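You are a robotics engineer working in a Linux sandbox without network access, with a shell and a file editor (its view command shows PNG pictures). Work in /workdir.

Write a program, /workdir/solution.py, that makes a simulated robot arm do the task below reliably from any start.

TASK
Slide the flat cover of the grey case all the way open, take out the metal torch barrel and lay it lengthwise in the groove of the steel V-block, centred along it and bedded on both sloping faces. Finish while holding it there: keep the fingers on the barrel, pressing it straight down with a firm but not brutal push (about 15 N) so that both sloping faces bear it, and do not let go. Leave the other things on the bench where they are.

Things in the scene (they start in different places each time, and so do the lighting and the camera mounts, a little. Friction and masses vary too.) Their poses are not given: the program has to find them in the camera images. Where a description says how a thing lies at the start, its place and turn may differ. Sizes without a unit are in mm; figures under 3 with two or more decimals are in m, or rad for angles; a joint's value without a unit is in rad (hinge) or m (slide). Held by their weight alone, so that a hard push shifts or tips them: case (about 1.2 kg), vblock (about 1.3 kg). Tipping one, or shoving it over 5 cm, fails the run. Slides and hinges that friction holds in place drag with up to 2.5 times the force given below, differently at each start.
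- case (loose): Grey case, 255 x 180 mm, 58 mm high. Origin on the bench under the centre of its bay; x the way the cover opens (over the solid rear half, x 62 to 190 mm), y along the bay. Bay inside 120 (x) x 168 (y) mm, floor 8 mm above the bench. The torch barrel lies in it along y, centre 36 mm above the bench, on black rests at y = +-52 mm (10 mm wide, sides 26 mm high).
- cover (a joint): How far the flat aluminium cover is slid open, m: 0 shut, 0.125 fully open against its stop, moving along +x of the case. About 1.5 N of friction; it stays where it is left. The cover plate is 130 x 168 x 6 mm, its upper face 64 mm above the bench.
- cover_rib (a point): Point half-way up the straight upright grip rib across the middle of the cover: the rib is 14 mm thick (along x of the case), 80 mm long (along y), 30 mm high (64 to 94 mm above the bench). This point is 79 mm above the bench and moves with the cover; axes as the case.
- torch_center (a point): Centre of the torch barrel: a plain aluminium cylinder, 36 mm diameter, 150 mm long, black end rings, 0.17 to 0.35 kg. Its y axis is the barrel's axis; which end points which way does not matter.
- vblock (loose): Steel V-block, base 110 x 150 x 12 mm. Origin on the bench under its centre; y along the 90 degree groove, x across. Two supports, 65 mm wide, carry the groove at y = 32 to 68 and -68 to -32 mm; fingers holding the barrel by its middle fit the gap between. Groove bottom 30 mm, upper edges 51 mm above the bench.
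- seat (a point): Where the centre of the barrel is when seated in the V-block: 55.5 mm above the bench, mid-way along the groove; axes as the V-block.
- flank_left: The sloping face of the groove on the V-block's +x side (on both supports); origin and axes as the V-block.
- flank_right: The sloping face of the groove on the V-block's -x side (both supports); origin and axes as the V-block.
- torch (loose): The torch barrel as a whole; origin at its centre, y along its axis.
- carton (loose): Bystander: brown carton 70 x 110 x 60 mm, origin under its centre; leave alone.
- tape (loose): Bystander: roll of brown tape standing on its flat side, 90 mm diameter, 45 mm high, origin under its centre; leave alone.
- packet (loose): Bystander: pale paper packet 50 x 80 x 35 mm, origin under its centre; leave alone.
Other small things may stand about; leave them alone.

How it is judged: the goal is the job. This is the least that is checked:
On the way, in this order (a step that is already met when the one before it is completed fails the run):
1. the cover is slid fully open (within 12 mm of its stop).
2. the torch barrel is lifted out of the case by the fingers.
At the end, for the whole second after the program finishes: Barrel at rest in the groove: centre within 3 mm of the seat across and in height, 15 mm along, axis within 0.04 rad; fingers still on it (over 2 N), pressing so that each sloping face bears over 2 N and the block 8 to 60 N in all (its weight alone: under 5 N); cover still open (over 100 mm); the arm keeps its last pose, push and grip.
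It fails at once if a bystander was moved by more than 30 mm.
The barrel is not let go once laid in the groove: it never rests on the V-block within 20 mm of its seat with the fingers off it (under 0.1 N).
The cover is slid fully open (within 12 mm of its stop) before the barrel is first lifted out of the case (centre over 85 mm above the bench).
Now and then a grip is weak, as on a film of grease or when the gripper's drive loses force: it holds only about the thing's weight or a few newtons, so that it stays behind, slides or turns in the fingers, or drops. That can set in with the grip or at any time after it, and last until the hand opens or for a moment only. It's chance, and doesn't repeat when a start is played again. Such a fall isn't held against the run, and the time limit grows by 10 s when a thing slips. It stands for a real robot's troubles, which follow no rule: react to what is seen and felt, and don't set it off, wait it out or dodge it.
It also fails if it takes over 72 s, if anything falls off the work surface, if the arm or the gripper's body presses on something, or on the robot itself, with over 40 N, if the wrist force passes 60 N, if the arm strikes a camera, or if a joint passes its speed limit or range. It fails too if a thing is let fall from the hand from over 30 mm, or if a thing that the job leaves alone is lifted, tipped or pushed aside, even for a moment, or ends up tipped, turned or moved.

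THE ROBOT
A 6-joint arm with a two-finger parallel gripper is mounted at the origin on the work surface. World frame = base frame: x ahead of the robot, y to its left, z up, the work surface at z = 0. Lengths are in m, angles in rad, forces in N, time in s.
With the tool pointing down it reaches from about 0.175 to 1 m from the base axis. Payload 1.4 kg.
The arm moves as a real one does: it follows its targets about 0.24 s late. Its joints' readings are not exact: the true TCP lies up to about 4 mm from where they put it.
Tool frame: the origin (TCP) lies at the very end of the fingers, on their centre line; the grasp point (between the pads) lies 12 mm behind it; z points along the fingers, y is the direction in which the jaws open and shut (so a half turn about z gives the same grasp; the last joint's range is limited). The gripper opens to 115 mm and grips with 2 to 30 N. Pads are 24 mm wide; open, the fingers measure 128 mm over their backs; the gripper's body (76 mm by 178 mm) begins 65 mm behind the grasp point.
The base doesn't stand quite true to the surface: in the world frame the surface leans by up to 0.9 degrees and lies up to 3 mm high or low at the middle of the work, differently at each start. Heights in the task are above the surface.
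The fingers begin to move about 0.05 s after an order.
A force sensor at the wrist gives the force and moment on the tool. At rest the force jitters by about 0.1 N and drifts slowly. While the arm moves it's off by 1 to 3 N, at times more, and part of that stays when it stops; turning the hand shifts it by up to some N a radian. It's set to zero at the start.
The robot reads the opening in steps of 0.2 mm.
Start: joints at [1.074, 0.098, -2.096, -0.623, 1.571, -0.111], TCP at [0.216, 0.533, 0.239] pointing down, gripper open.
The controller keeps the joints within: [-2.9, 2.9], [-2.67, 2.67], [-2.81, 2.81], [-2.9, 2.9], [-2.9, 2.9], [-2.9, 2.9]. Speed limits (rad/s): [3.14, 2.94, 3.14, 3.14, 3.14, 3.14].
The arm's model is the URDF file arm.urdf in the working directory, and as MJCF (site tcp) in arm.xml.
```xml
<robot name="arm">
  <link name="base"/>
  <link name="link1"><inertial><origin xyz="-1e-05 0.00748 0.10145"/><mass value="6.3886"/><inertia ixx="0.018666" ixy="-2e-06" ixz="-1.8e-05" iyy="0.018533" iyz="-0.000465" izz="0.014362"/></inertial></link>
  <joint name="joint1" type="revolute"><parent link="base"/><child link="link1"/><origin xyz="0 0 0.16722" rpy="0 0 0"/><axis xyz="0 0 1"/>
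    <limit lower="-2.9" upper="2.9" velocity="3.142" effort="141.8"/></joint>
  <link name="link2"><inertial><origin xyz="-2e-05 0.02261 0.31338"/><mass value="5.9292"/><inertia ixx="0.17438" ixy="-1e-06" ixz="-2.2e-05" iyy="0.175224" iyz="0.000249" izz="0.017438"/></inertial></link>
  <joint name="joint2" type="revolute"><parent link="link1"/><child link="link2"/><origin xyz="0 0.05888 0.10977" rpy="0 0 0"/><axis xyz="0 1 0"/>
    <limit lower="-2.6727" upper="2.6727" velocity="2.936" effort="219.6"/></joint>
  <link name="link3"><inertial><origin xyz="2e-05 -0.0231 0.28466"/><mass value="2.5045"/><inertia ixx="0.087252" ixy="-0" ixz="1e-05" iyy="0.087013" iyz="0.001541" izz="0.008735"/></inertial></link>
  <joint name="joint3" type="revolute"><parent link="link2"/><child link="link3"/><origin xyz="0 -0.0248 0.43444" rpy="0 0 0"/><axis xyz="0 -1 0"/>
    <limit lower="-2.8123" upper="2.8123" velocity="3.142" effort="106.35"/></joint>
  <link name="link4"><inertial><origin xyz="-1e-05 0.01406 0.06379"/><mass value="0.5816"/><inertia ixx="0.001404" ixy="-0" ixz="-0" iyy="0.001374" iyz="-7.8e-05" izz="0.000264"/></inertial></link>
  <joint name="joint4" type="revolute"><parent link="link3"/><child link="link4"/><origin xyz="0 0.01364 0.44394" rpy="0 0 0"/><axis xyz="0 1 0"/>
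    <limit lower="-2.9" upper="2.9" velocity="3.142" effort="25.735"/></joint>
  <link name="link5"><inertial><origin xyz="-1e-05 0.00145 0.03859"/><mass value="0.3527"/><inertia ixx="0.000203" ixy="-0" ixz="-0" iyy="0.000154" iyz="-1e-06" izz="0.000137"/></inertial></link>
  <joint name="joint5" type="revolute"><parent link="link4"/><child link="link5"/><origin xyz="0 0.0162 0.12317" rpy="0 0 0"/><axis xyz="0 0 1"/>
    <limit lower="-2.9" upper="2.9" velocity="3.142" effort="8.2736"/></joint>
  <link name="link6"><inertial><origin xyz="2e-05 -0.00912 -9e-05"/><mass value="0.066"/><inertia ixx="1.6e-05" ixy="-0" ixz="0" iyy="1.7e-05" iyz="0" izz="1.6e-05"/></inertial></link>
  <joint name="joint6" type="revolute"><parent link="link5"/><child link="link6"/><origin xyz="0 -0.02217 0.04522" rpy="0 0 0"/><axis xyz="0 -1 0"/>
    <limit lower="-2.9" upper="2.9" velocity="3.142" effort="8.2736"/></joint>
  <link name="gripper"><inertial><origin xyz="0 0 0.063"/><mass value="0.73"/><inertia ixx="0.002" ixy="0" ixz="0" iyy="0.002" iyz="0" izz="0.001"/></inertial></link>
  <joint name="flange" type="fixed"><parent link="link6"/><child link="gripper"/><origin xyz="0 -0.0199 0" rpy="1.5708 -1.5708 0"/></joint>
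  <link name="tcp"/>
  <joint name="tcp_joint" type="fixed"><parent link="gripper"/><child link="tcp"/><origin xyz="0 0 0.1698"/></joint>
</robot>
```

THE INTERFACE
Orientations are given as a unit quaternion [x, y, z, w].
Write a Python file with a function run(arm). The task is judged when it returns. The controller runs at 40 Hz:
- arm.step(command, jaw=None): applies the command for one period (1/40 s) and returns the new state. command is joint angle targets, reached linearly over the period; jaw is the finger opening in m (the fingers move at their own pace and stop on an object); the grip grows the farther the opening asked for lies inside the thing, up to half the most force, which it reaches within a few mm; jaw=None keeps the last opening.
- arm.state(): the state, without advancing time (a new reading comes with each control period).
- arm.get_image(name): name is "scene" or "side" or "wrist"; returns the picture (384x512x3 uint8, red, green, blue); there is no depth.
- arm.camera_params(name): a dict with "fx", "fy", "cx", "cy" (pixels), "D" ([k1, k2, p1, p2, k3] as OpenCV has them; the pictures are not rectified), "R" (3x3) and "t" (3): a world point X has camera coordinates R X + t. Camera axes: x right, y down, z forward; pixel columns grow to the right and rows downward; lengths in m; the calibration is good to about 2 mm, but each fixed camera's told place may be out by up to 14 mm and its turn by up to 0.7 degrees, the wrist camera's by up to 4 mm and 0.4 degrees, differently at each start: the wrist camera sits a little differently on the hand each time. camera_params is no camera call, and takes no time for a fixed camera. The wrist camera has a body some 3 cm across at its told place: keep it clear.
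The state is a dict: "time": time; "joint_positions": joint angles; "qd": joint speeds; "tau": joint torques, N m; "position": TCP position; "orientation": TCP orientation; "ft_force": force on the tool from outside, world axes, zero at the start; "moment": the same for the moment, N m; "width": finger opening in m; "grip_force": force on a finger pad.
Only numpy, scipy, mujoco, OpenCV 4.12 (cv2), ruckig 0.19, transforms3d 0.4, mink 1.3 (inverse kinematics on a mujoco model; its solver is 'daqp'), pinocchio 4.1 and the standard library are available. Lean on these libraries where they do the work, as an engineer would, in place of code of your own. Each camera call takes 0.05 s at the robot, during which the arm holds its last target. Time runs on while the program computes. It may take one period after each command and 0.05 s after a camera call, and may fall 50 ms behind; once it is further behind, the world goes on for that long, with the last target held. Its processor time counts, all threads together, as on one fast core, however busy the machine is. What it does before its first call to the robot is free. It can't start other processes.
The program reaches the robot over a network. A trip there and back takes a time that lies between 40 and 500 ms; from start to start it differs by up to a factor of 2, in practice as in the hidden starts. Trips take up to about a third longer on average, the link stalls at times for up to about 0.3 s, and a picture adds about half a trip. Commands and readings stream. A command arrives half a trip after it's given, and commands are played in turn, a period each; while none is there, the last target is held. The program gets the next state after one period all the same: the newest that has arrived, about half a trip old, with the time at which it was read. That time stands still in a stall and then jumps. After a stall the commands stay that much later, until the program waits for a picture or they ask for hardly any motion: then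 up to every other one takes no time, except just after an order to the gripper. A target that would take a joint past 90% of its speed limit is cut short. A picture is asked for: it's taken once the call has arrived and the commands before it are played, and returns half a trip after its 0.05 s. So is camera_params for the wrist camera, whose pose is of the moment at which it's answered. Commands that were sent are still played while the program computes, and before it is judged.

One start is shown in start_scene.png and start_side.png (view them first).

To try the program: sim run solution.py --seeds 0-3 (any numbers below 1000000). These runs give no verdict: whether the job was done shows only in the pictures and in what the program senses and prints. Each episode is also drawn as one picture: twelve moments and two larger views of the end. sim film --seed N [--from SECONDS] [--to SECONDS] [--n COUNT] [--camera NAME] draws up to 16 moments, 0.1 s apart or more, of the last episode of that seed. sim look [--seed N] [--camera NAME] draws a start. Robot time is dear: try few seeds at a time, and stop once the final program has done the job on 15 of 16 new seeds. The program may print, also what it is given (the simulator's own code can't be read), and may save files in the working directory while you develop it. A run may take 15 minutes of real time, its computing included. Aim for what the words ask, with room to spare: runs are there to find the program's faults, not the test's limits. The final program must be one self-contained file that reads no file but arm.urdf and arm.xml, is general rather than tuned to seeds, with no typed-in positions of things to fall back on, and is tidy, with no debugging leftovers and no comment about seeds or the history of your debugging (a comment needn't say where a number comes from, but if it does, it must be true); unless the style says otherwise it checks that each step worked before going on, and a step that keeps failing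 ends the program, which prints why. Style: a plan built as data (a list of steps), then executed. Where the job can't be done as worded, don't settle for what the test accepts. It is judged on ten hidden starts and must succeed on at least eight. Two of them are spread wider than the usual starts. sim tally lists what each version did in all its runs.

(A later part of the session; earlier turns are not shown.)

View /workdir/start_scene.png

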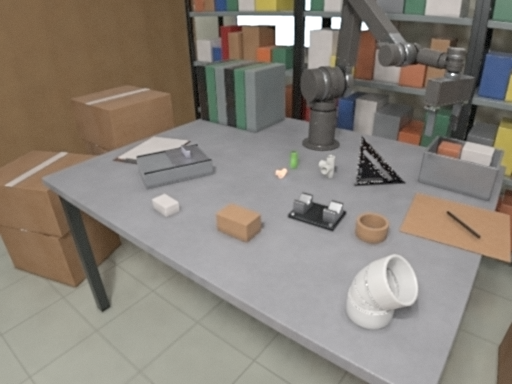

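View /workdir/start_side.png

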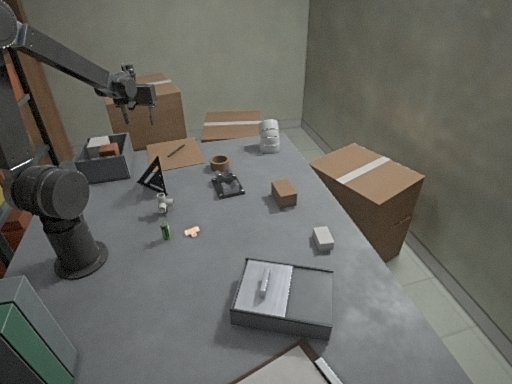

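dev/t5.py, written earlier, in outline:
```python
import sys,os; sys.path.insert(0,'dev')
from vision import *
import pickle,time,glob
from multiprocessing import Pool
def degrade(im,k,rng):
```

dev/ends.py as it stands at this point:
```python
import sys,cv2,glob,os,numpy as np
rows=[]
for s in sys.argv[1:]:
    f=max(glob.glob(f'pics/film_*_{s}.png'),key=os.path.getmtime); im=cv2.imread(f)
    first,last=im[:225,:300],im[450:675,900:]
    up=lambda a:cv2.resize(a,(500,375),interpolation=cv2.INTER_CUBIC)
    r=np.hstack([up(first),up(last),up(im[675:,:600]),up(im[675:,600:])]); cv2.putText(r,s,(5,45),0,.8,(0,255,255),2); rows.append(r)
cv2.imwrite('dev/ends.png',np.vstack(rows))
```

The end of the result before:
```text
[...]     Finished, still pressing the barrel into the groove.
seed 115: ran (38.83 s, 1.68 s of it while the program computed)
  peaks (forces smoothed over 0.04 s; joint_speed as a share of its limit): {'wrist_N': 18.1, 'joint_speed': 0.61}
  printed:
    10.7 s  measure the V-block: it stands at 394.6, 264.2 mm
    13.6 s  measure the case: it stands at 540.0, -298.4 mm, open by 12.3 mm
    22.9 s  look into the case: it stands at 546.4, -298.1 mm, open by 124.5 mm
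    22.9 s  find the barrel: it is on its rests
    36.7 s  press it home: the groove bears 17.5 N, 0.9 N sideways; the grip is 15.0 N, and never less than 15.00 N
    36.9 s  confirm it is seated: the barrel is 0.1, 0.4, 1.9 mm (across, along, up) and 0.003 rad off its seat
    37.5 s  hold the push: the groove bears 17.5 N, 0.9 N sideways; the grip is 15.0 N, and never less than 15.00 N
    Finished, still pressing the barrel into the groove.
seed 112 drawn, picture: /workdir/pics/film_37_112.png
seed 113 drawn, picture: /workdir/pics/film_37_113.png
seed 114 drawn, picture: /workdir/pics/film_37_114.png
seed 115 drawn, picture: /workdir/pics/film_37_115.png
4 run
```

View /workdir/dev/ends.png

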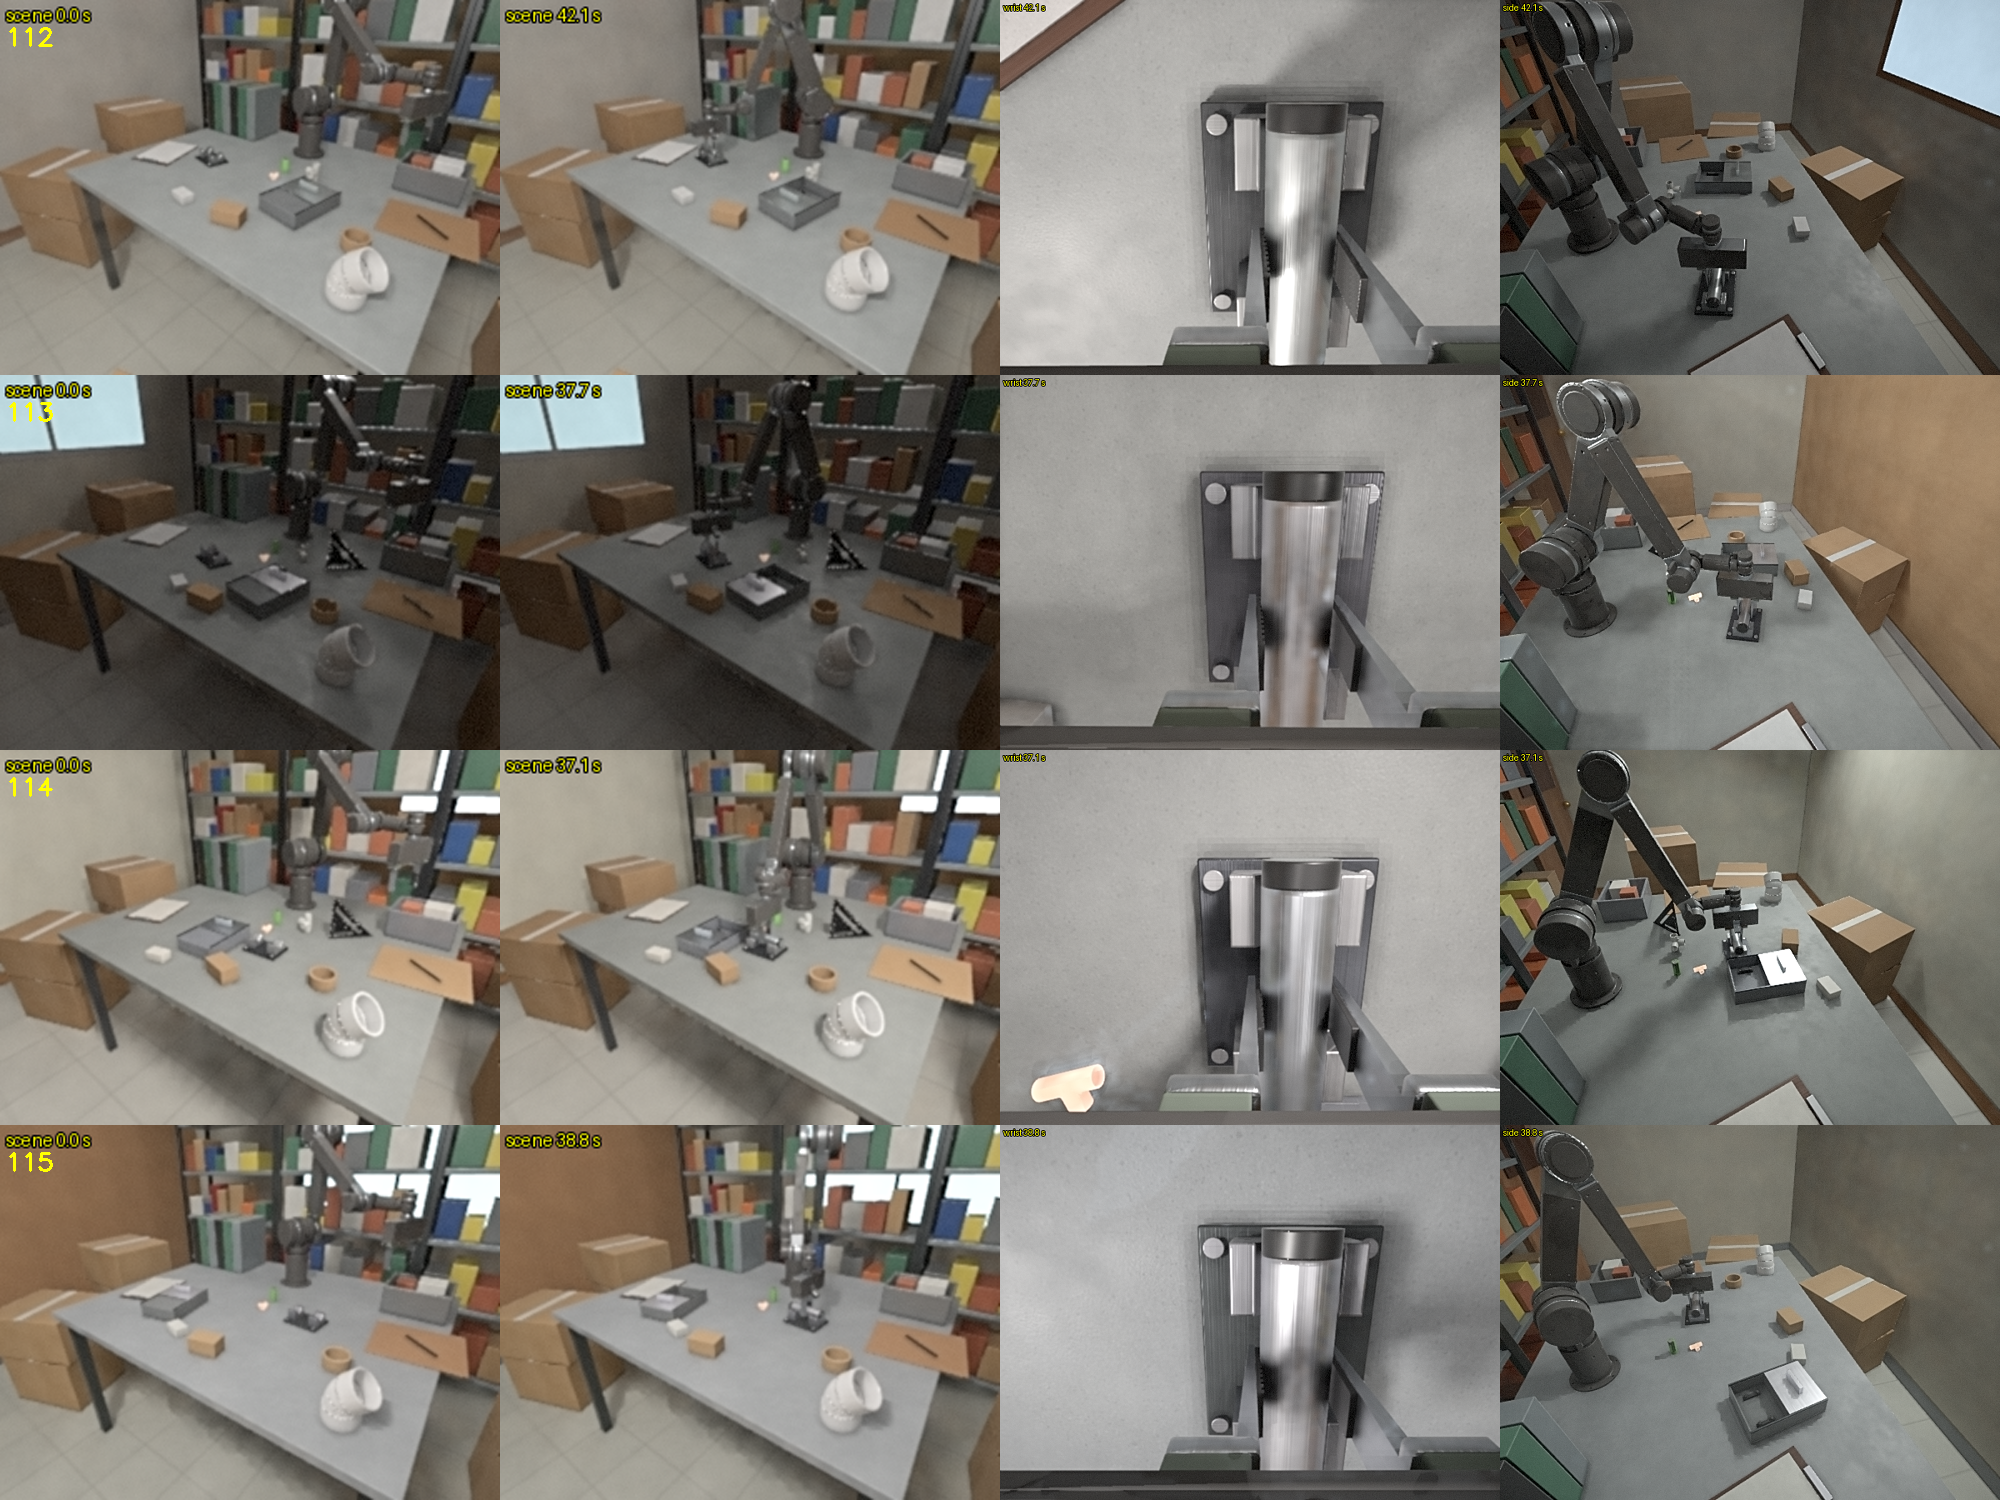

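```bash
cd /workdir && cat solution.py dev/rec.py > dev/x.py && sim run dev/x.py --seeds 112 | grep -v ": done$"
cat > dev/t10.py <<'E'
from t5 import *
def one(f):
    cam,pics,log=pickle.load(open(f,'rb')); lens=Lens(*cam); z=np.zeros(6)
    vs=[View(p[1],p[2],lens) for p in pics]
    G=lambda x,y,a:Estimate(np.array([x,y,0,a,0]),np.zeros(2),z)
    b=best(fit(BLOCK,vs[:2],G(*g),(5,3),ON_BENCH) for g in search(vs[:2],BLOCK.edges,np.pi,z,3))
    B=best(fit(BLOCK,vs[2:4],at,(12,6,3,2),ON_BENCH,calibrate=True) for at in (b,fit_around(BLOCK,vs[2:3],b)))
    held=[i for i,p in enumerate(pics) if abs(p[2]['width']-.036)<.003][-2:]
    dep=[]
    for i in held:
        v=vs[i]; h=fit_held_barrel(v,Estimate(np.r_[v.hand+[0,0,.012],np.arctan2(v.turn[1,0],v.turn[0,0])-np.pi/2,0],np.zeros(2),B.mount)); dep.append((h.pose[2]-v.hand[2])*1e3)
    S=[l[2] for l in log]; t=np.array([s['time'] for s in S]); i0=np.searchsorted(t,pics[held[0]][2]['time'])+45
    F=np.array([s['ft_force'] for s in S]); M=np.array([s['moment'] for s in S])
    dF=F[-8:].mean(0)-F[i0:i0+6].mean(0); dM=(M[-8:].mean(0)-M[i0:i0+6].mean(0))@vs[-1].turn
    felt=(S[-1]['position'][2]+.012-B.point(0,0,.0555)[2])*1e3
    return f"{f[8:16]} depth seen in air {dep[0]:.1f}, seated {dep[1]:.1f} (gripped at 12); felt height {felt:.1f}; Fz {dF[2]:.1f} centre of load along {dM[1]/dF[2]*1e3:.0f} mm"
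fs=sorted(glob.glob('dev/rec_*.pkl'),key=os.path.getmtime)[::-1][:7]
print('\n'.join(Pool(4).map(one,fs)))
E
OPENBLAS_NUM_THREADS=1 python dev/t10.py
```

```text
seed 112: ran (39.17 s, 1.62 s of it while the program computed)
  peaks (forces smoothed over 0.04 s; joint_speed as a share of its limit): {'wrist_N': 18.58, 'joint_speed': 0.71}
  printed:
    10.4 s  measure the V-block: it stands at 421.0, -320.5 mm
    13.3 s  measure the case: it stands at 458.9, 273.6 mm, open by 20.8 mm
    22.8 s  look into the case: it stands at 463.5, 273.7 mm, open by 122.3 mm
    22.8 s  find the barrel: it is on its rests
    36.9 s  press it home: the groove bears 17.2 N, 1.1 N sideways; the grip is 15.0 N, and never less than 14.99 N
    37.1 s  confirm it is seated: the barrel is 0.8, 0.5, 3.3 mm (across, along, up) and 0.003 rad off its seat
    37.8 s  hold the push: the groove bears 17.3 N, 1.1 N sideways; the grip is 15.0 N, and never less than 14.99 N
    Finished, still pressing the barrel into the groove.
    REC 7ab93482
seed 112 drawn, picture: /workdir/pics/film_38_112.png
1 run
7ab93482 depth seen in air 11.5, seated 11.5 (gripped at 12); felt height 3.6; Fz 17.4 centre of load along 8 mm
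2f456a9b depth seen in air 12.2, seated 12.1 (gripped at 12); felt height -0.7; Fz 17.5 centre of load along 2 mm
e88df1e6 depth seen in air 12.1, seated 12.2 (gripped at 12); felt height 1.2; Fz 17.6 centre of load along -3 mm
d6703f83 depth seen in air 10.9, seated 6.1 (gripped at 12); felt height 8.7; Fz 18.0 centre of load along 9 mm
c1cb513a depth seen in air 11.6, seated 12.4 (gripped at 12); felt height 2.5; Fz 17.7 centre of load along -8 mm
a01e39a0 depth seen in air 11.2, seated 10.7 (gripped at 12); felt height 2.4; Fz 16.6 centre of load along -0 mm
e49d103c depth seen in air 14.2, seated 11.6 (gripped at 12); felt height 2.8; Fz 16.8 centre of load along -2 mm
```

```bash
cd /workdir && cat > dev/t11.py <<'E'
from t5 import *
def one(f):
    cam,pics,log=pickle.load(open(f,'rb')); lens=Lens(*cam); z=np.zeros(6)
    vs=[View(p[1],p[2],lens) for p in pics]
    G=lambda x,y,a:Estimate(np.array([x,y,0,a,0]),np.zeros(2),z)
    b=best(fit(BLOCK,vs[:2],G(*g),(5,3),ON_BENCH) for g in search(vs[:2],BLOCK.edges,np.pi,z,3))
    B=best(fit(BLOCK,vs[2:4],at,(12,6,3,2),ON_BENCH,calibrate=True) for at in (b,fit_around(BLOCK,vs[2:3],b)))
    v=vs[-1]
    h=fit_held_barrel(v,Estimate(np.r_[v.hand+[0,0,.012],np.arctan2(v.turn[1,0],v.turn[0,0])-np.pi/2,0],np.zeros(2),B.mount))
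    h2=fit(BARREL,[v],h,(3,2,2),(.02,.02,.03,.03,.02))
    B2=best(fit(BLOCK,[v.with_barrel_in_hand()],replace(B,pose=B.pose+[0,0,dz,0,0]),(5,3,2,2),(.01,.01,.02,.01,0)) for dz in (0,.003))
    return f"{f[8:16]} block z {B.pose[2]*1e3:.1f} -> {B2.pose[2]*1e3:.1f} s{B2.support:.2f}; barrel depth {(h.pose[2]-v.hand[2])*1e3:.1f} -> {(h2.pose[2]-v.hand[2])*1e3:.1f} pitch {h2.pose[4]:.3f}; miss {(h2.pose[:3]-B2.point(0,0,.0555))@spin(B2.pose[3])*1e3}"
fs=sorted(glob.glob('dev/rec_*.pkl'),key=os.path.getmtime)[::-1][:8]
print('\n'.join(Pool(4).map(one,fs)))
E
OPENBLAS_NUM_THREADS=1 python dev/t11.py; python - <<'E'
import pickle,cv2
cam,pics,log=pickle.load(open('/workdir/dev/rec_7ab93482.pkl','rb'))
im=cv2.imread('/workdir/pics/film_38_112.png')[675:,600:]
a=cv2.resize(pics[-1][1][70:350,170:430,::-1],None,fx=3,fy=3,interpolation=cv2.INTER_CUBIC)
b=cv2.resize(cv2.convertScaleAbs(im[270:400,200:320],alpha=2.2),(780,840),interpolation=cv2.INTER_CUBIC)
import numpy as np; cv2.imwrite('/workdir/dev/z.png',np.hstack([a,b]))
E
```

View /workdir/dev/z.png

```text
7ab93482 block z -0.9 -> -1.3 s0.48; barrel depth 11.5 -> 11.4 pitch 0.006; miss [1.1 0.4 3.4]
2f456a9b block z 2.0 -> 1.0 s0.63; barrel depth 12.1 -> 12.8 pitch 0.029; miss [ 0.3 -5.9  1. ]
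e88df1e6 block z -0.3 -> -1.4 s0.56; barrel depth 12.2 -> 12.6 pitch 0.020; miss [-0.6  0.3  2.9]
d6703f83 block z 3.5 -> 2.7 s0.57; barrel depth 6.1 -> 5.5 pitch 0.027; miss [ 0.4 -1.1  3. ]
c1cb513a block z 2.7 -> 1.3 s0.58; barrel depth 12.4 -> 12.5 pitch 0.003; miss [ 0.6 -1.5  4.4]
a01e39a0 block z -2.3 -> -1.9 s0.58; barrel depth 10.7 -> 10.9 pitch 0.020; miss [0.6 0.  0.8]
e49d103c block z -1.0 -> -1.8 s0.64; barrel depth 11.6 -> 11.6 pitch 0.019; miss [0.1 0.1 3.2]
c4bbf63d block z 2.9 -> 1.8 s0.65; barrel depth 13.8 -> 13.9 pitch 0.019; miss [-0.5 -2.3  2.7]
```

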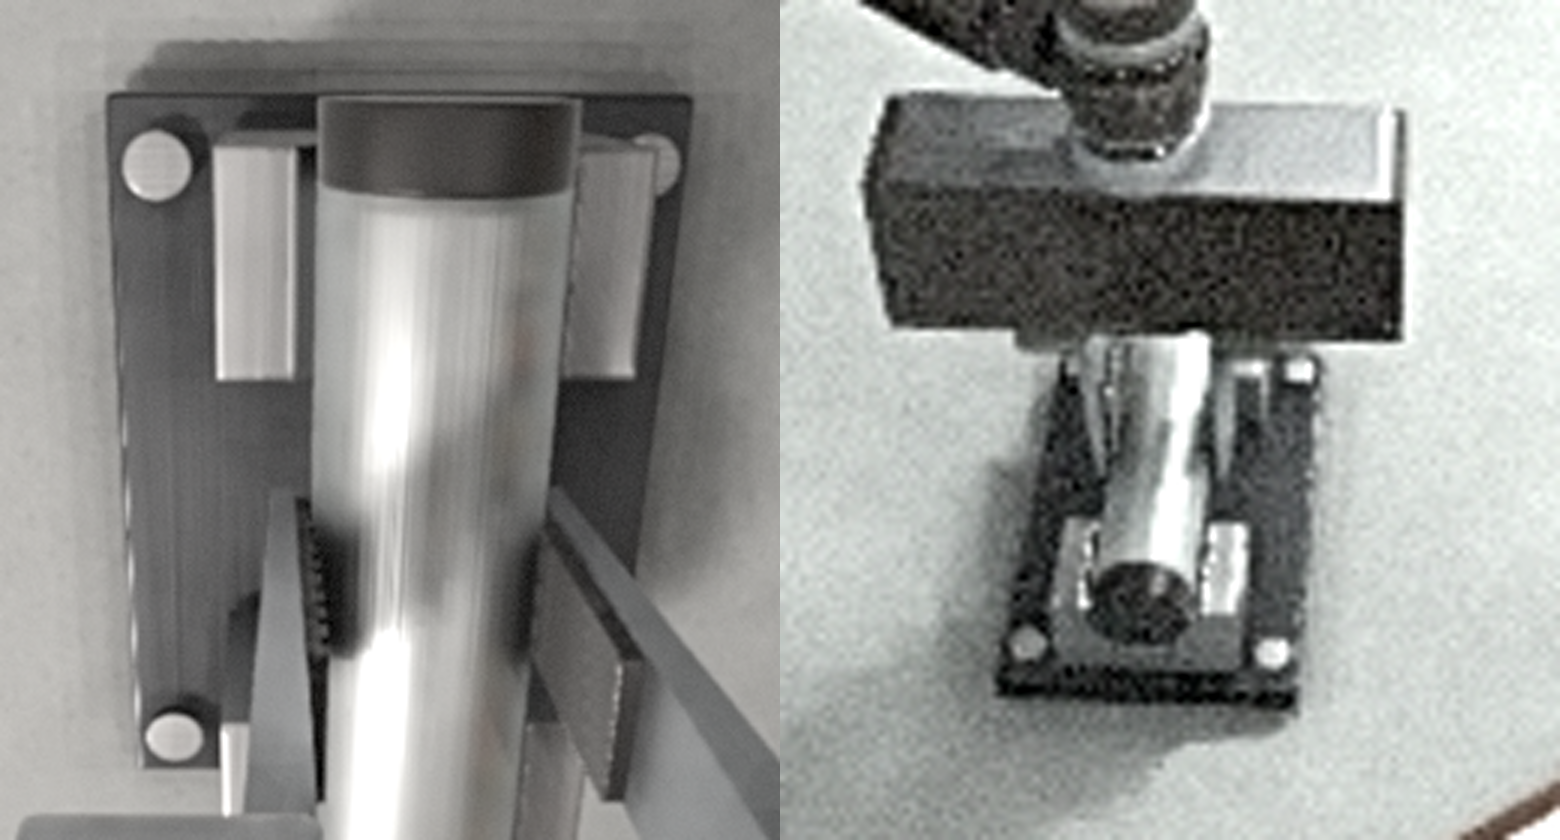

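```bash
cd /workdir && cat solution.py > dev/x.py && cat >> dev/x.py <<'E'

def _release(job):
    r=job.robot
    def read(tag):
        v=r.look() if tag!='pressed' else r.snapshot()
        h=job.see_held_barrel(v); b=job.see_block_past_barrel(v)
        print(tag, mm((h.pose[:3]-b.point(0,0,SEAT_HEIGHT))@spin(b.pose[3])), 'pitch %.3f'%h.pose[4], 'skew %.4f'%np.sin(h.pose[3]-b.pose[3]), 's %.2f'%h.support,'hand',mm(v.hand))
    read('pressed')
    r.relax(); r.wait(.5); r.set_jaw(0.046); r.wait(1.0); read('released')
    r.set_jaw(0.09); r.wait(.3); read('wide')
PLAN.append(Step('release',_release))
E
cat dev/rec.py >> dev/x.py; sim run dev/x.py --seeds 112 | grep -v ": done$"
```

```text
seed 112: ran (43.41 s, 2.09 s of it while the program computed)
  peaks (forces smoothed over 0.04 s; joint_speed as a share of its limit): {'wrist_N': 22.2, 'joint_speed': 0.71}
  printed:
    10.3 s  measure the V-block: it stands at 421.0, -320.5 mm
    13.2 s  measure the case: it stands at 458.9, 273.7 mm, open by 20.8 mm
    22.8 s  look into the case: it stands at 463.7, 273.6 mm, open by 122.3 mm
    22.8 s  find the barrel: it is on its rests
    36.9 s  press it home: the groove bears 17.3 N, 1.0 N sideways; the grip is 15.0 N, and never less than 14.99 N
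    37.1 s  confirm it is seated: the barrel is 0.7, 0.5, 3.2 mm (across, along, up) and 0.001 rad off its seat
    37.7 s  hold the push: the groove bears 17.3 N, 1.0 N sideways; the grip is 15.0 N, and never less than 14.99 N
    pressed 0.9, 0.6, 3.2 mm pitch 0.004 skew 0.0044 s 0.78 hand 420.9, -320.5, 46.1 mm
    released 1.0, -3.6, 4.0 mm pitch -0.008 skew 0.0087 s 0.84 hand 421.0, -320.5, 46.1 mm
    wide 0.9, 0.5, 3.7 mm pitch -0.006 skew 0.0046 s 0.89 hand 421.0, -320.5, 46.1 mm
    Finished, still pressing the barrel into the groove.
    REC 7ab93482
seed 112 drawn, picture: /workdir/pics/film_39_112.png
1 run
```

```bash
cd /workdir && sim run solution.py --seeds 116-119 | grep -v ": done$"; python dev/ends.py 116 117 118 119; sim tally
```

View /workdir/dev/ends.png

```text
seed 116: ran (38.44 s, 1.48 s of it while the program computed)
  peaks (forces smoothed over 0.04 s; joint_speed as a share of its limit): {'wrist_N': 17.3, 'joint_speed': 0.59}
  printed:
    10.3 s  measure the V-block: it stands at 534.1, -193.4 mm
    13.2 s  measure the case: it stands at 416.4, 342.0 mm, open by 14.0 mm
    21.7 s  look into the case: it stands at 419.3, 343.4 mm, open by 124.0 mm
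    21.7 s  find the barrel: it is on its rests
    36.0 s  press it home: the groove bears 17.2 N, 0.9 N sideways; the grip is 15.0 N, and never less than 15.00 N
    36.2 s  confirm it is seated: the barrel is -0.9, 0.1, 1.4 mm (across, along, up) and 0.001 rad off its seat
    37.1 s  hold the push: the groove bears 17.2 N, 1.0 N sideways; the grip is 15.0 N, and never less than 15.00 N
    Finished, still pressing the barrel into the groove.
seed 117: ran (37.62 s, 1.57 s of it while the program computed)
  peaks (forces smoothed over 0.04 s; joint_speed as a share of its limit): {'wrist_N': 17.93, 'joint_speed': 0.66}
  printed:
    10.0 s  measure the V-block: it stands at 528.5, -334.6 mm
    12.8 s  measure the case: it stands at 560.5, 180.4 mm, open by 16.2 mm
    21.3 s  look into the case: it stands at 563.6, 180.0 mm, open by 124.9 mm
    21.3 s  find the barrel: it is on its rests
    35.5 s  press it home: the groove bears 17.3 N, 0.9 N sideways; the grip is 15.0 N, and never less than 15.00 N
    35.7 s  confirm it is seated: the barrel is 1.1, -0.4, 1.8 mm (across, along, up) and 0.003 rad off its seat
    36.3 s  hold the push: the groove bears 17.4 N, 0.9 N sideways; the grip is 15.0 N, and never less than 15.00 N
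    Finished, still pressing the barrel into the groove.
seed 118: ran (39.44 s, 1.62 s of it while the program computed)
  peaks (forces smoothed over 0.04 s; joint_speed as a share of its limit): {'wrist_N': 17.93, 'joint_speed': 0.6}
  printed:
    11.2 s  measure the V-block: it stands at 465.8, 330.7 mm
    14.2 s  measure the case: it stands at 501.4, -299.9 mm, open by 25.8 mm
    22.8 s  look into the case: it stands at 503.7, -300.5 mm, open by 124.5 mm
    22.8 s  find the barrel: it is on its rests
    37.4 s  press it home: the groove bears 17.3 N, 0.8 N sideways; the grip is 15.0 N, and never less than 15.00 N
    37.5 s  confirm it is seated: the barrel is -0.9, 0.8, 2.3 mm (across, along, up) and 0.001 rad off its seat
    38.1 s  hold the push: the groove bears 17.4 N, 0.8 N sideways; the grip is 15.0 N, and never less than 15.00 N
    Finished, still pressing the barrel into the groove.
seed 119: ran (39.08 s, 1.54 s of it while the program computed)
  peaks (forces smoothed over 0.04 s; joint_speed as a share of its limit): {'wrist_N': 21.42, 'joint_speed': 0.65}
  printed:
    10.0 s  measure the V-block: it stands at 508.1, -356.4 mm
    12.6 s  measure the case: it stands at 401.2, 161.2 mm, open by 29.0 mm
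    22.3 s  look into the case: it stands at 403.8, 160.7 mm, open by 124.1 mm
    22.3 s  find the barrel: it is on its rests
    36.2 s  press it home: the groove bears 17.0 N, 2.0 N sideways; the grip is 15.0 N, and never less than 15.00 N
    36.3 s  confirm it is seated: the barrel is -0.0, 0.5, 1.9 mm (across, along, up) and 0.003 rad off its seat
    37.7 s  hold the push: the groove bears 17.8 N, 0.6 N sideways; the grip is 15.0 N, and never less than 15.00 N
    Finished, still pressing the barrel into the groove.
seed 116 drawn, picture: /workdir/pics/film_43_116.png
seed 117 drawn, picture: /workdir/pics/film_43_117.png
seed 118 drawn, picture: /workdir/pics/film_43_118.png
seed 119 drawn, picture: /workdir/pics/film_43_119.png
4 run
versions 1-4: 7 runs
version 5, dev/x.py: 3 runs, on seeds 2-4; peak wrist force 21 N, highest fall 0 mm, largest shift of a thing to be left alone 0 mm
version 6, dev/x.py: 3 runs, on seeds 5-7; peak wrist force 18 N, highest fall 0 mm, largest shift of a thing to be left alone 0 mm
version 7, dev/x.py: 2 runs, on seeds 8-9; peak wrist force 23 N, highest fall 0 mm, largest shift of a thing to be left alone 0 mm
version 8, dev/x.py: 2 runs, on seeds 10-11; peak wrist force 19 N, highest fall 31 mm, largest shift of a thing to be left alone 42 mm
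version 9, dev/x.py: 1 runs, on seeds 12; peak wrist force 21 N, highest fall 0 mm, largest shift of a thing to be left alone 0 mm
version 10, dev/x.py: 1 runs, on seeds 13; peak wrist force 19 N, highest fall 52 mm, largest shift of a thing to be left alone 0 mm
version 11, dev/x.py: 1 runs, on seeds 14; peak wrist force 18 N, highest fall 70 mm, largest shift of a thing to be left alone 0 mm
version 12, solution.py: 4 runs, on seeds 100-103; peak wrist force 20 N, highest fall 0 mm, largest shift of a thing to be left alone 0 mm
version 13, dev/x.py: 1 runs, on seeds 100; peak wrist force 20 N, highest fall 0 mm, largest shift of a thing to be left alone 0 mm
version 14, solution.py as it stands: 16 runs, on seeds 104-119; peak wrist force 23 N, highest fall 0 mm, largest shift of a thing to be left alone 0 mm
version 15, dev/x.py: 1 runs, on seeds 112; peak wrist force 19 N, highest fall 0 mm, largest shift of a thing to be left alone 0 mm
version 16, dev/x.py: 1 runs, on seeds 112; peak wrist force 22 N, highest fall 0 mm, largest shift of a thing to be left alone 0 mm
```

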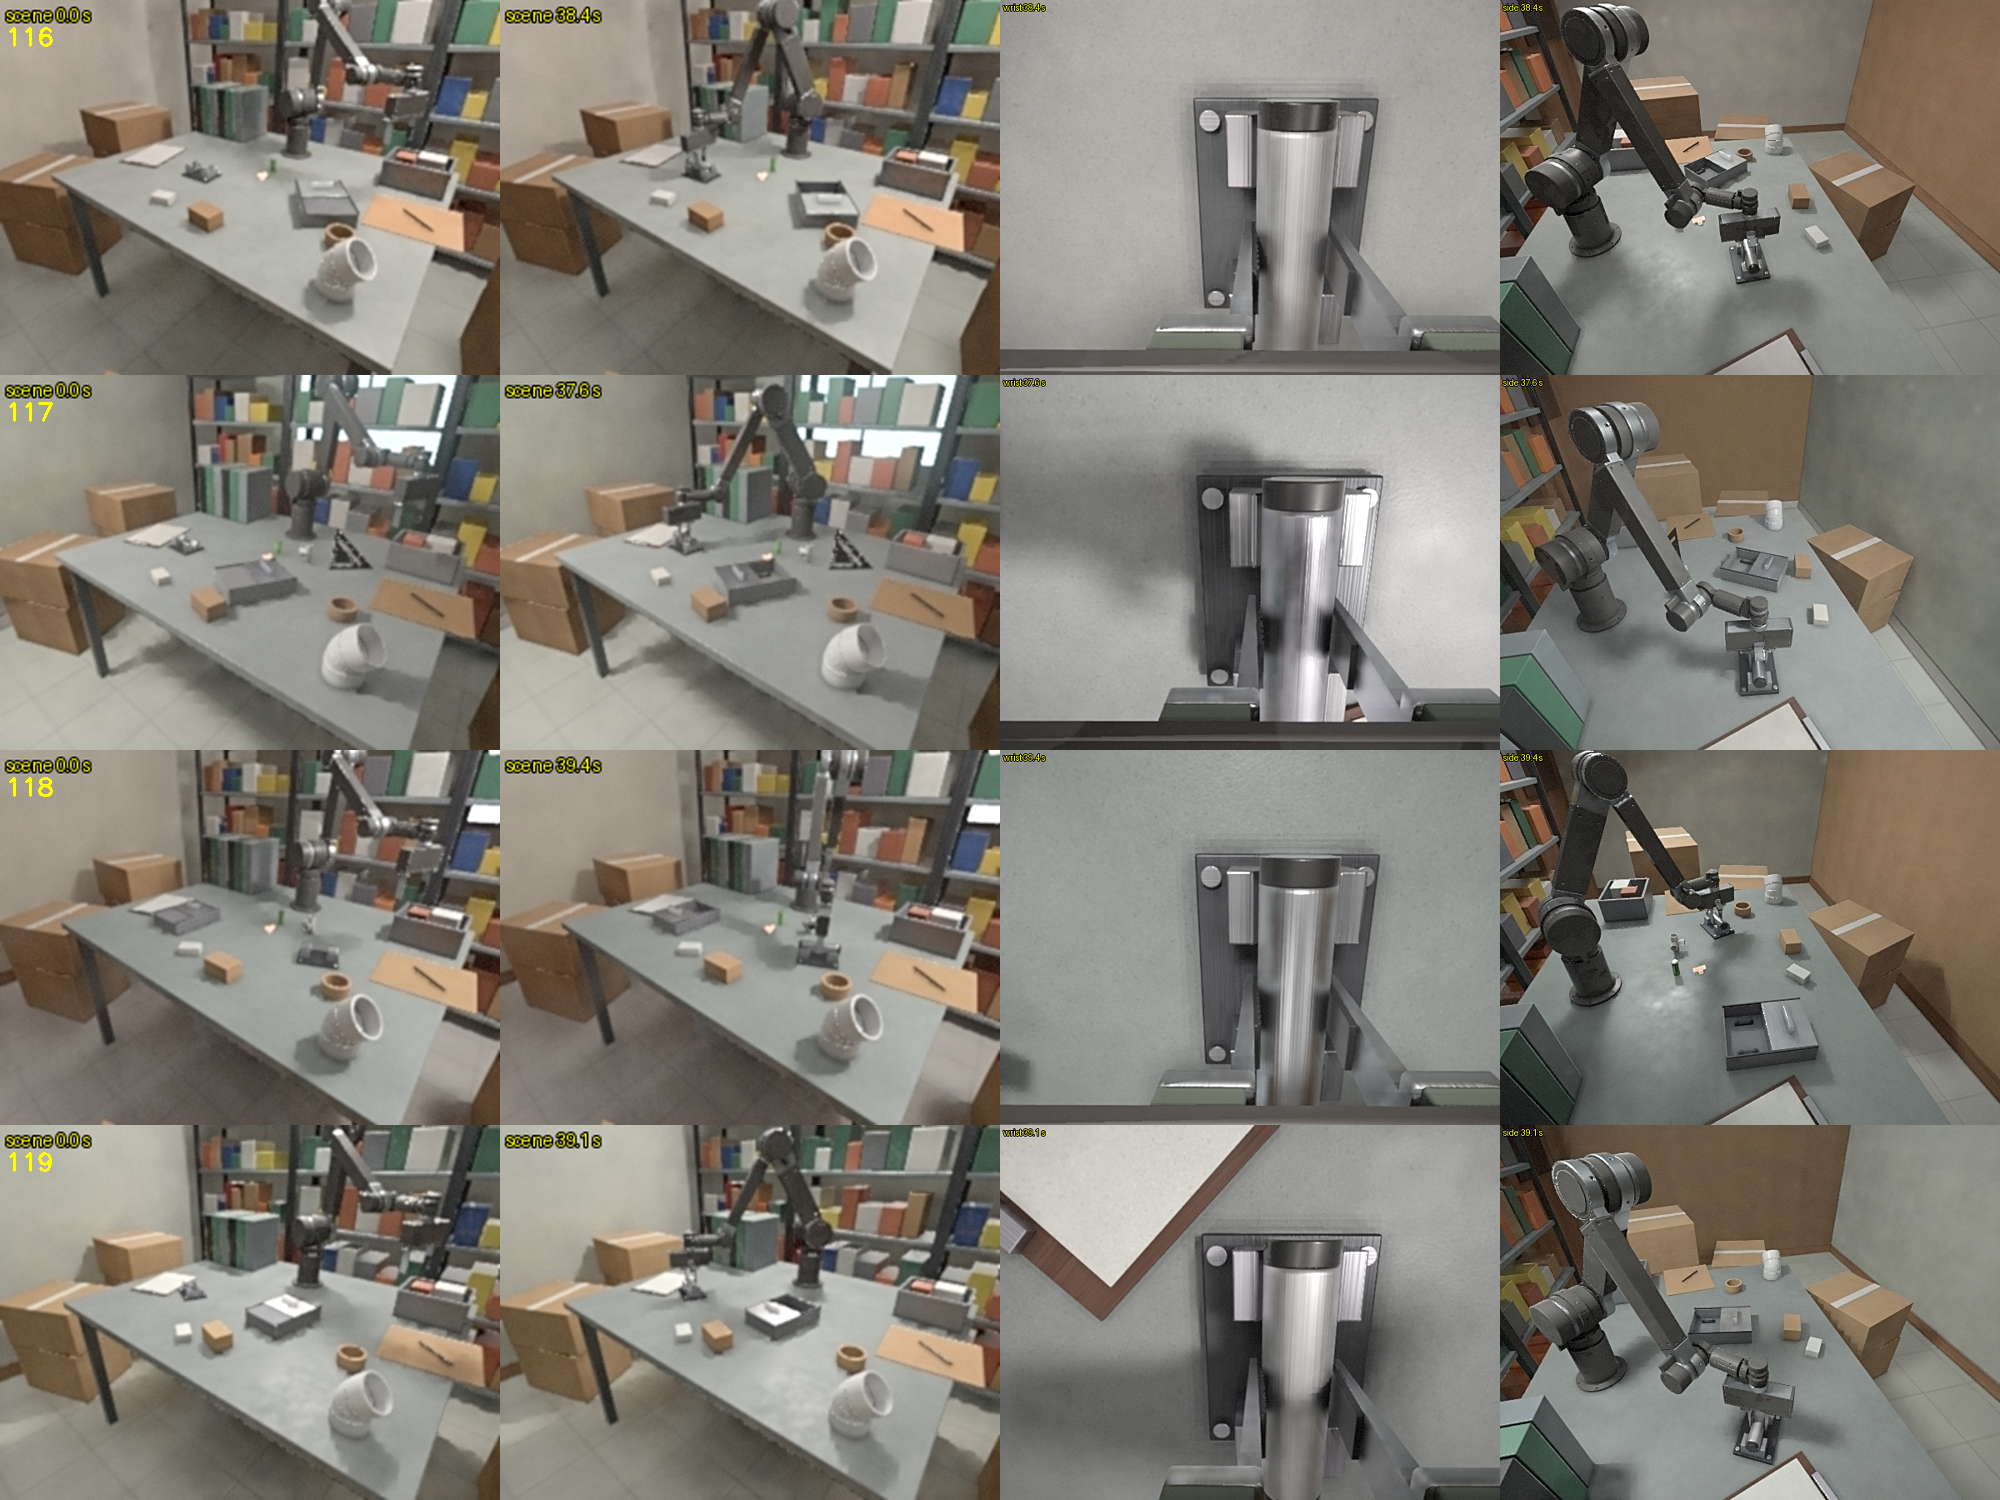

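```bash
cd /workdir && python dev/ends.py 10 11; sim film --seed 10 --from 26 --to 50 --n 16 --camera side; sim film --seed 11 --from 26 --to 50 --n 16 --camera side
```

View /workdir/dev/ends.png

```text
picture: /workdir/pics/part_1_10.png
picture: /workdir/pics/part_2_11.png
```

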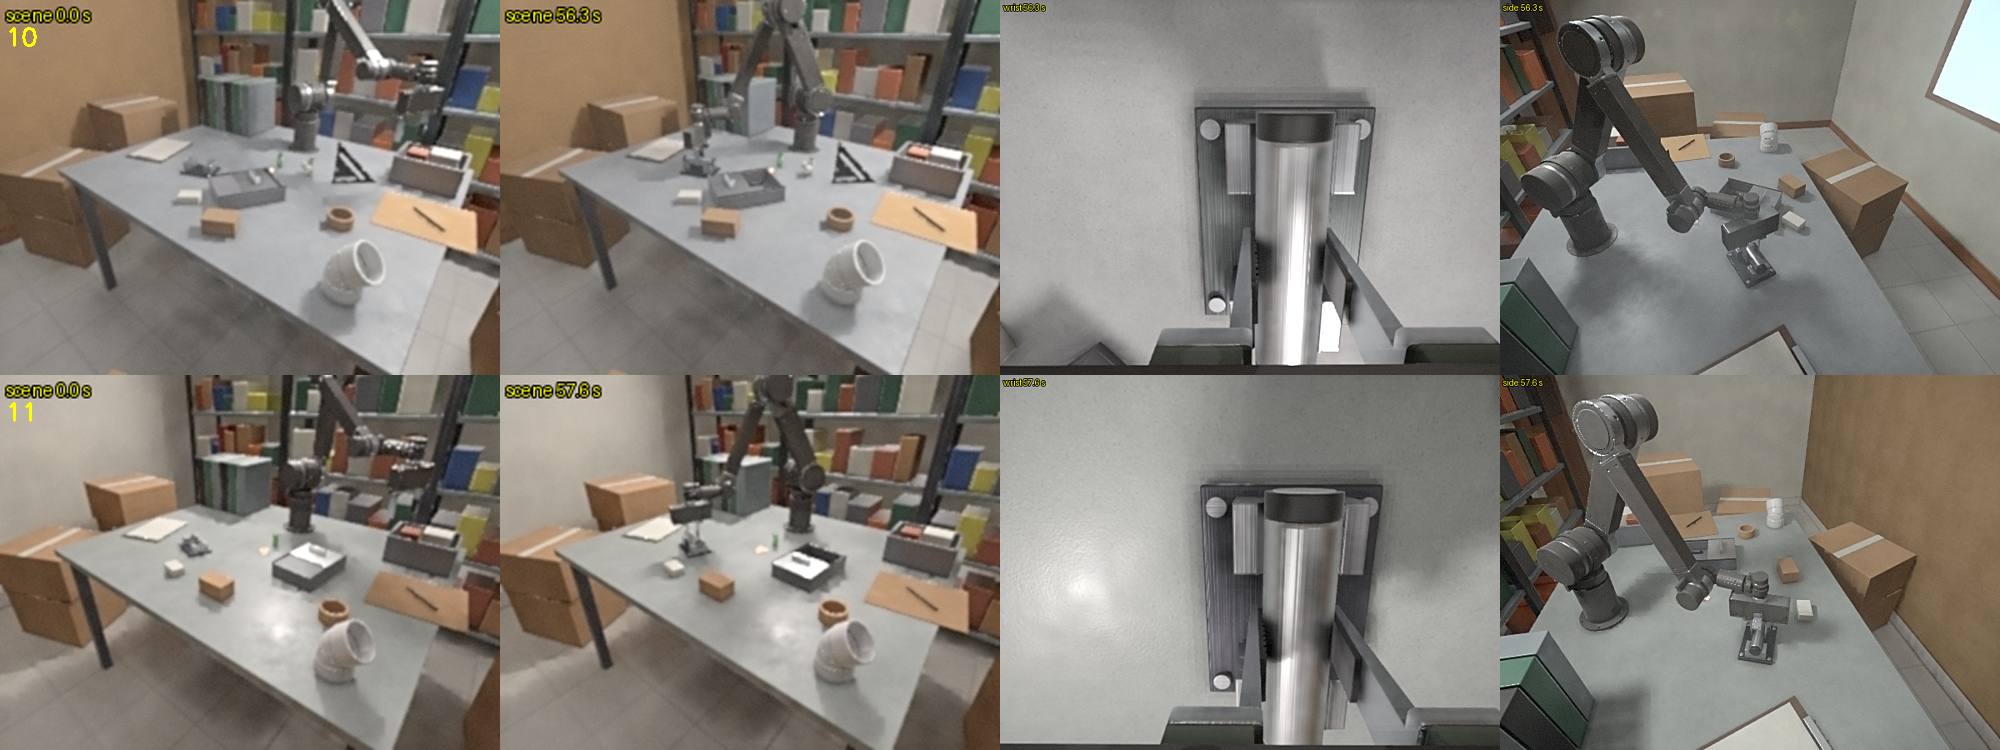

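View /workdir/pics/part_2_11.png

View /workdir/pics/part_1_10.png

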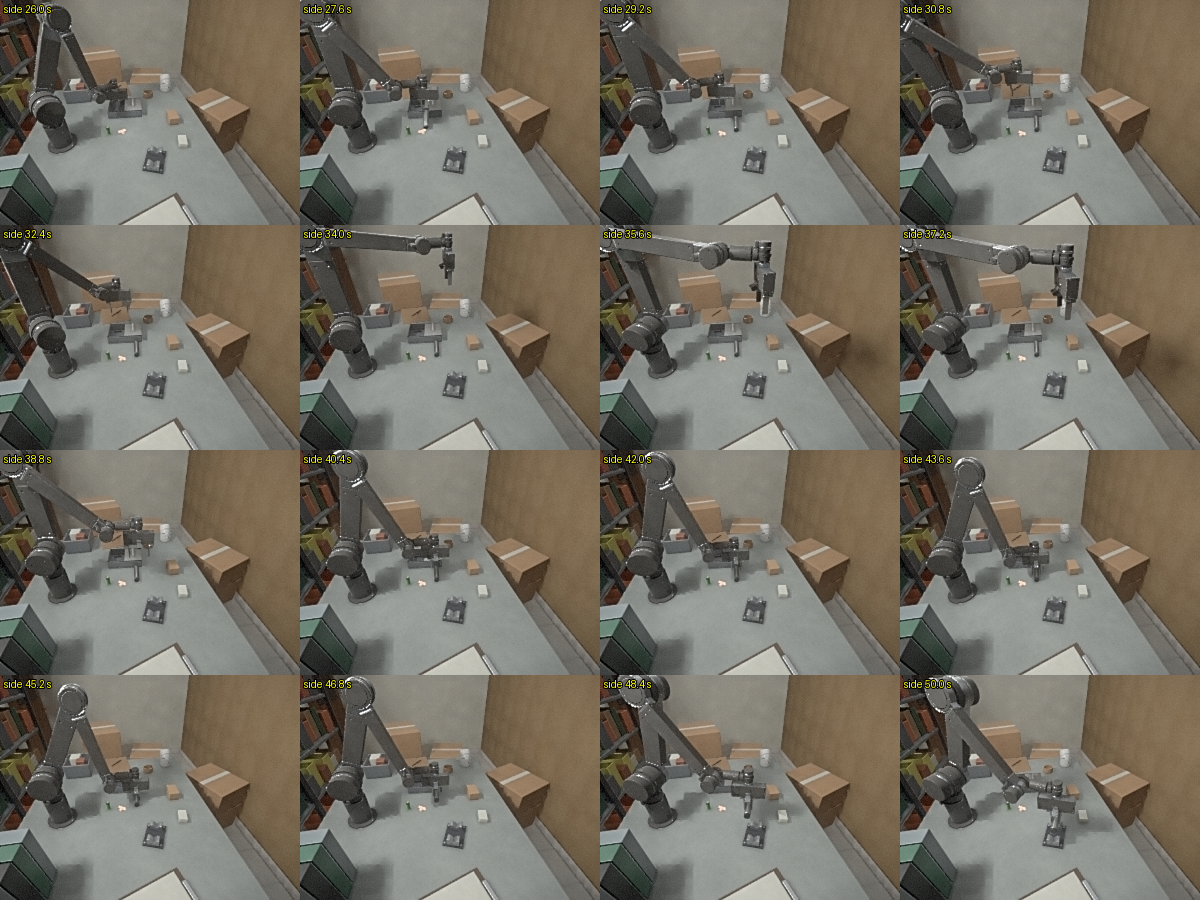

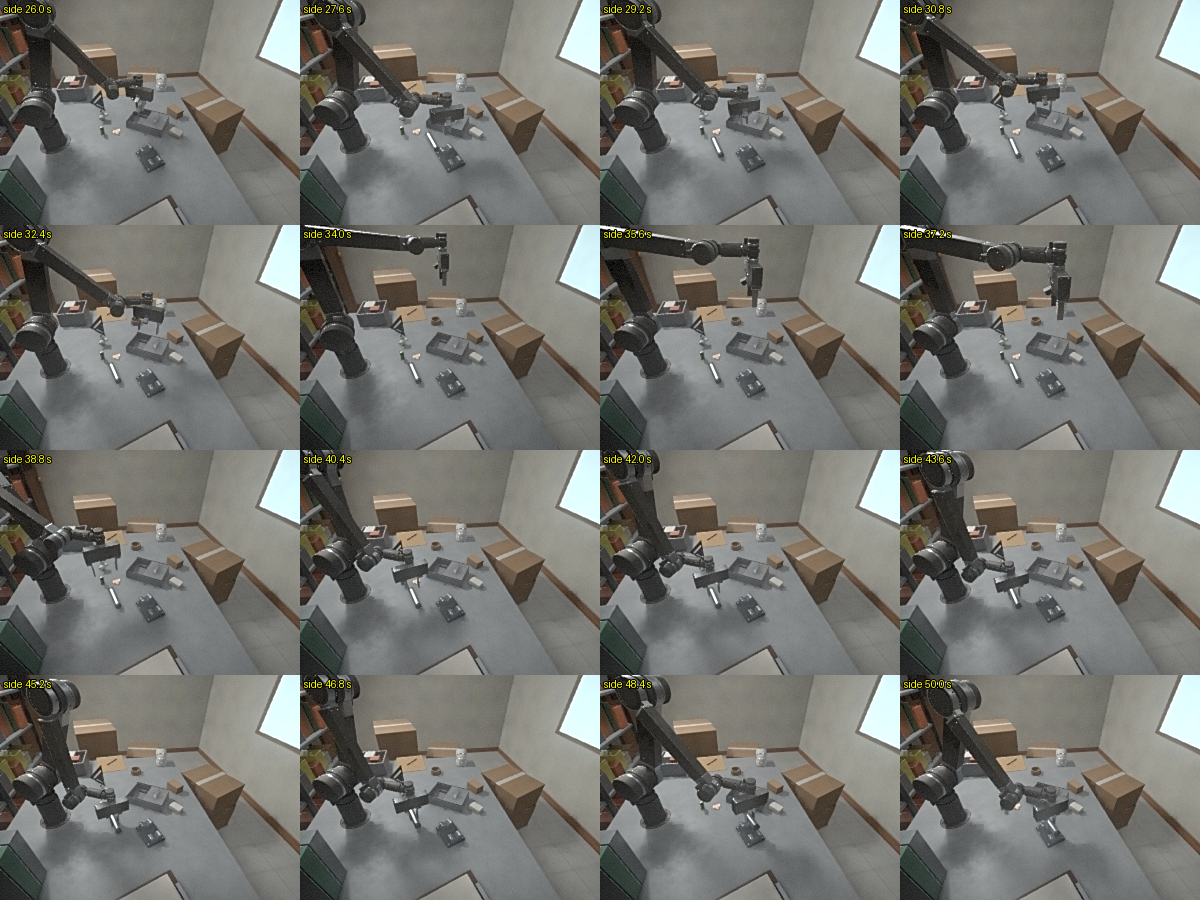

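```bash
cd /workdir && sim film --seed 11 --from 27.2 --to 28.3 --n 12 --camera side && python - <<'E'
import cv2,glob,os,numpy as np
f=max(glob.glob('/workdir/pics/part_*_11.png'),key=os.path.getmtime); im=cv2.imread(f); h,w=225,300
t=[cv2.resize(im[r*h+85:r*h+150,c*w+90:c*w+160],None,fx=5,fy=5,interpolation=cv2.INTER_CUBIC) for r in range(3) for c in range(4)]
cv2.imwrite('/workdir/dev/z.png',np.vstack([np.hstack(t[i:i+4]) for i in (0,4,8)])); print(im.shape)
E
cat dev/vision.py dev/motion.py dev/job.py | cmp - solution.py && echo unchanged; grep -n "open(\|from_xml\|DBG\|seed" solution.py
```

View /workdir/dev/z.png

```text
picture: /workdir/pics/part_3_11.png
(675, 1200, 3)
unchanged
373:        model = mujoco.MjModel.from_xml_path("arm.xml")
633:    def confirm_open(self):
```

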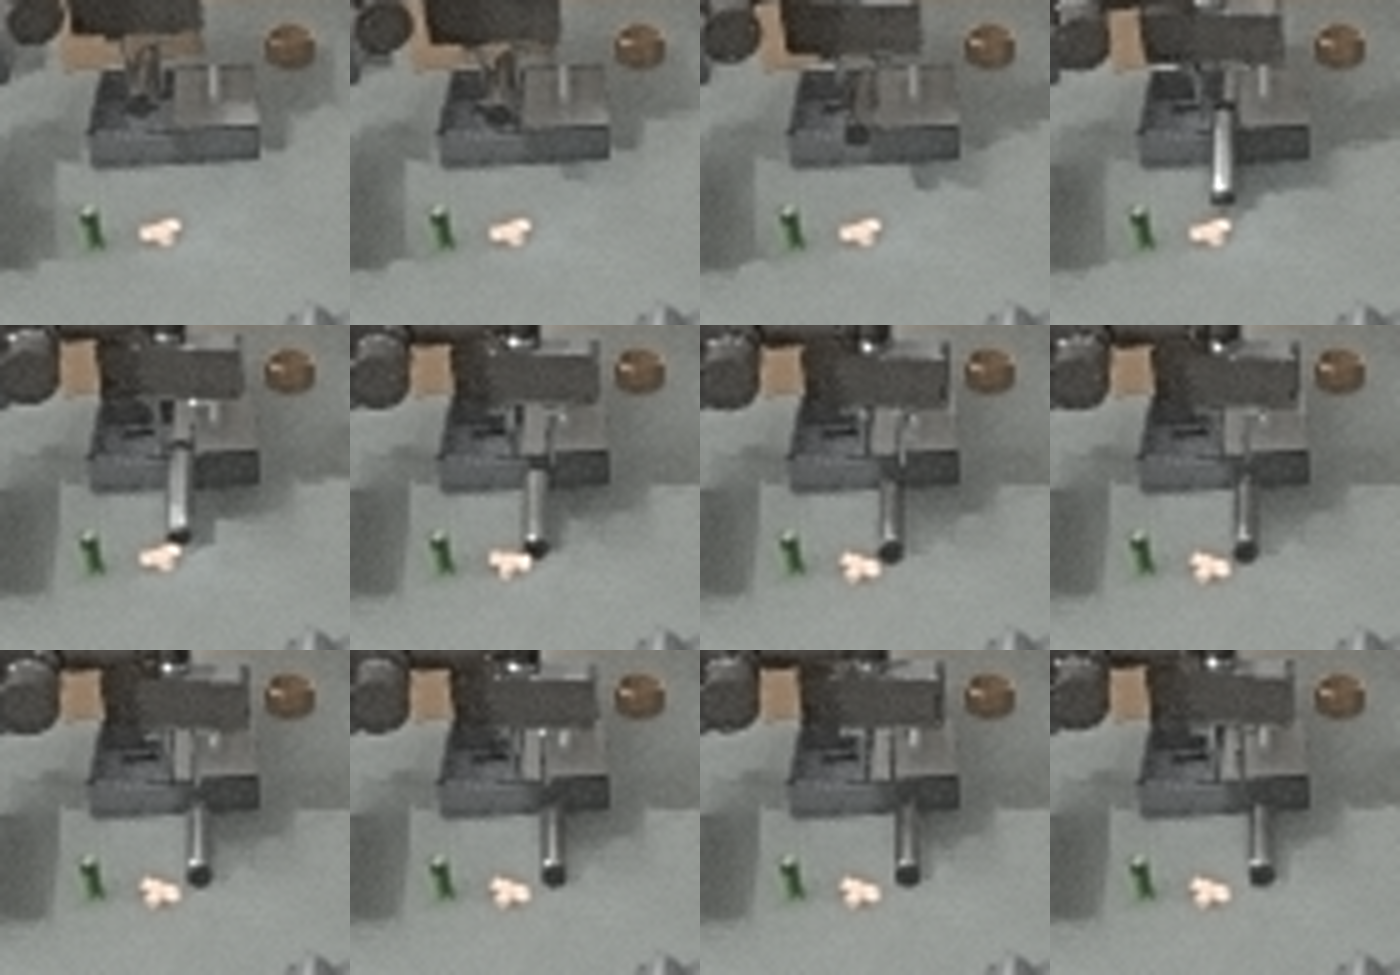

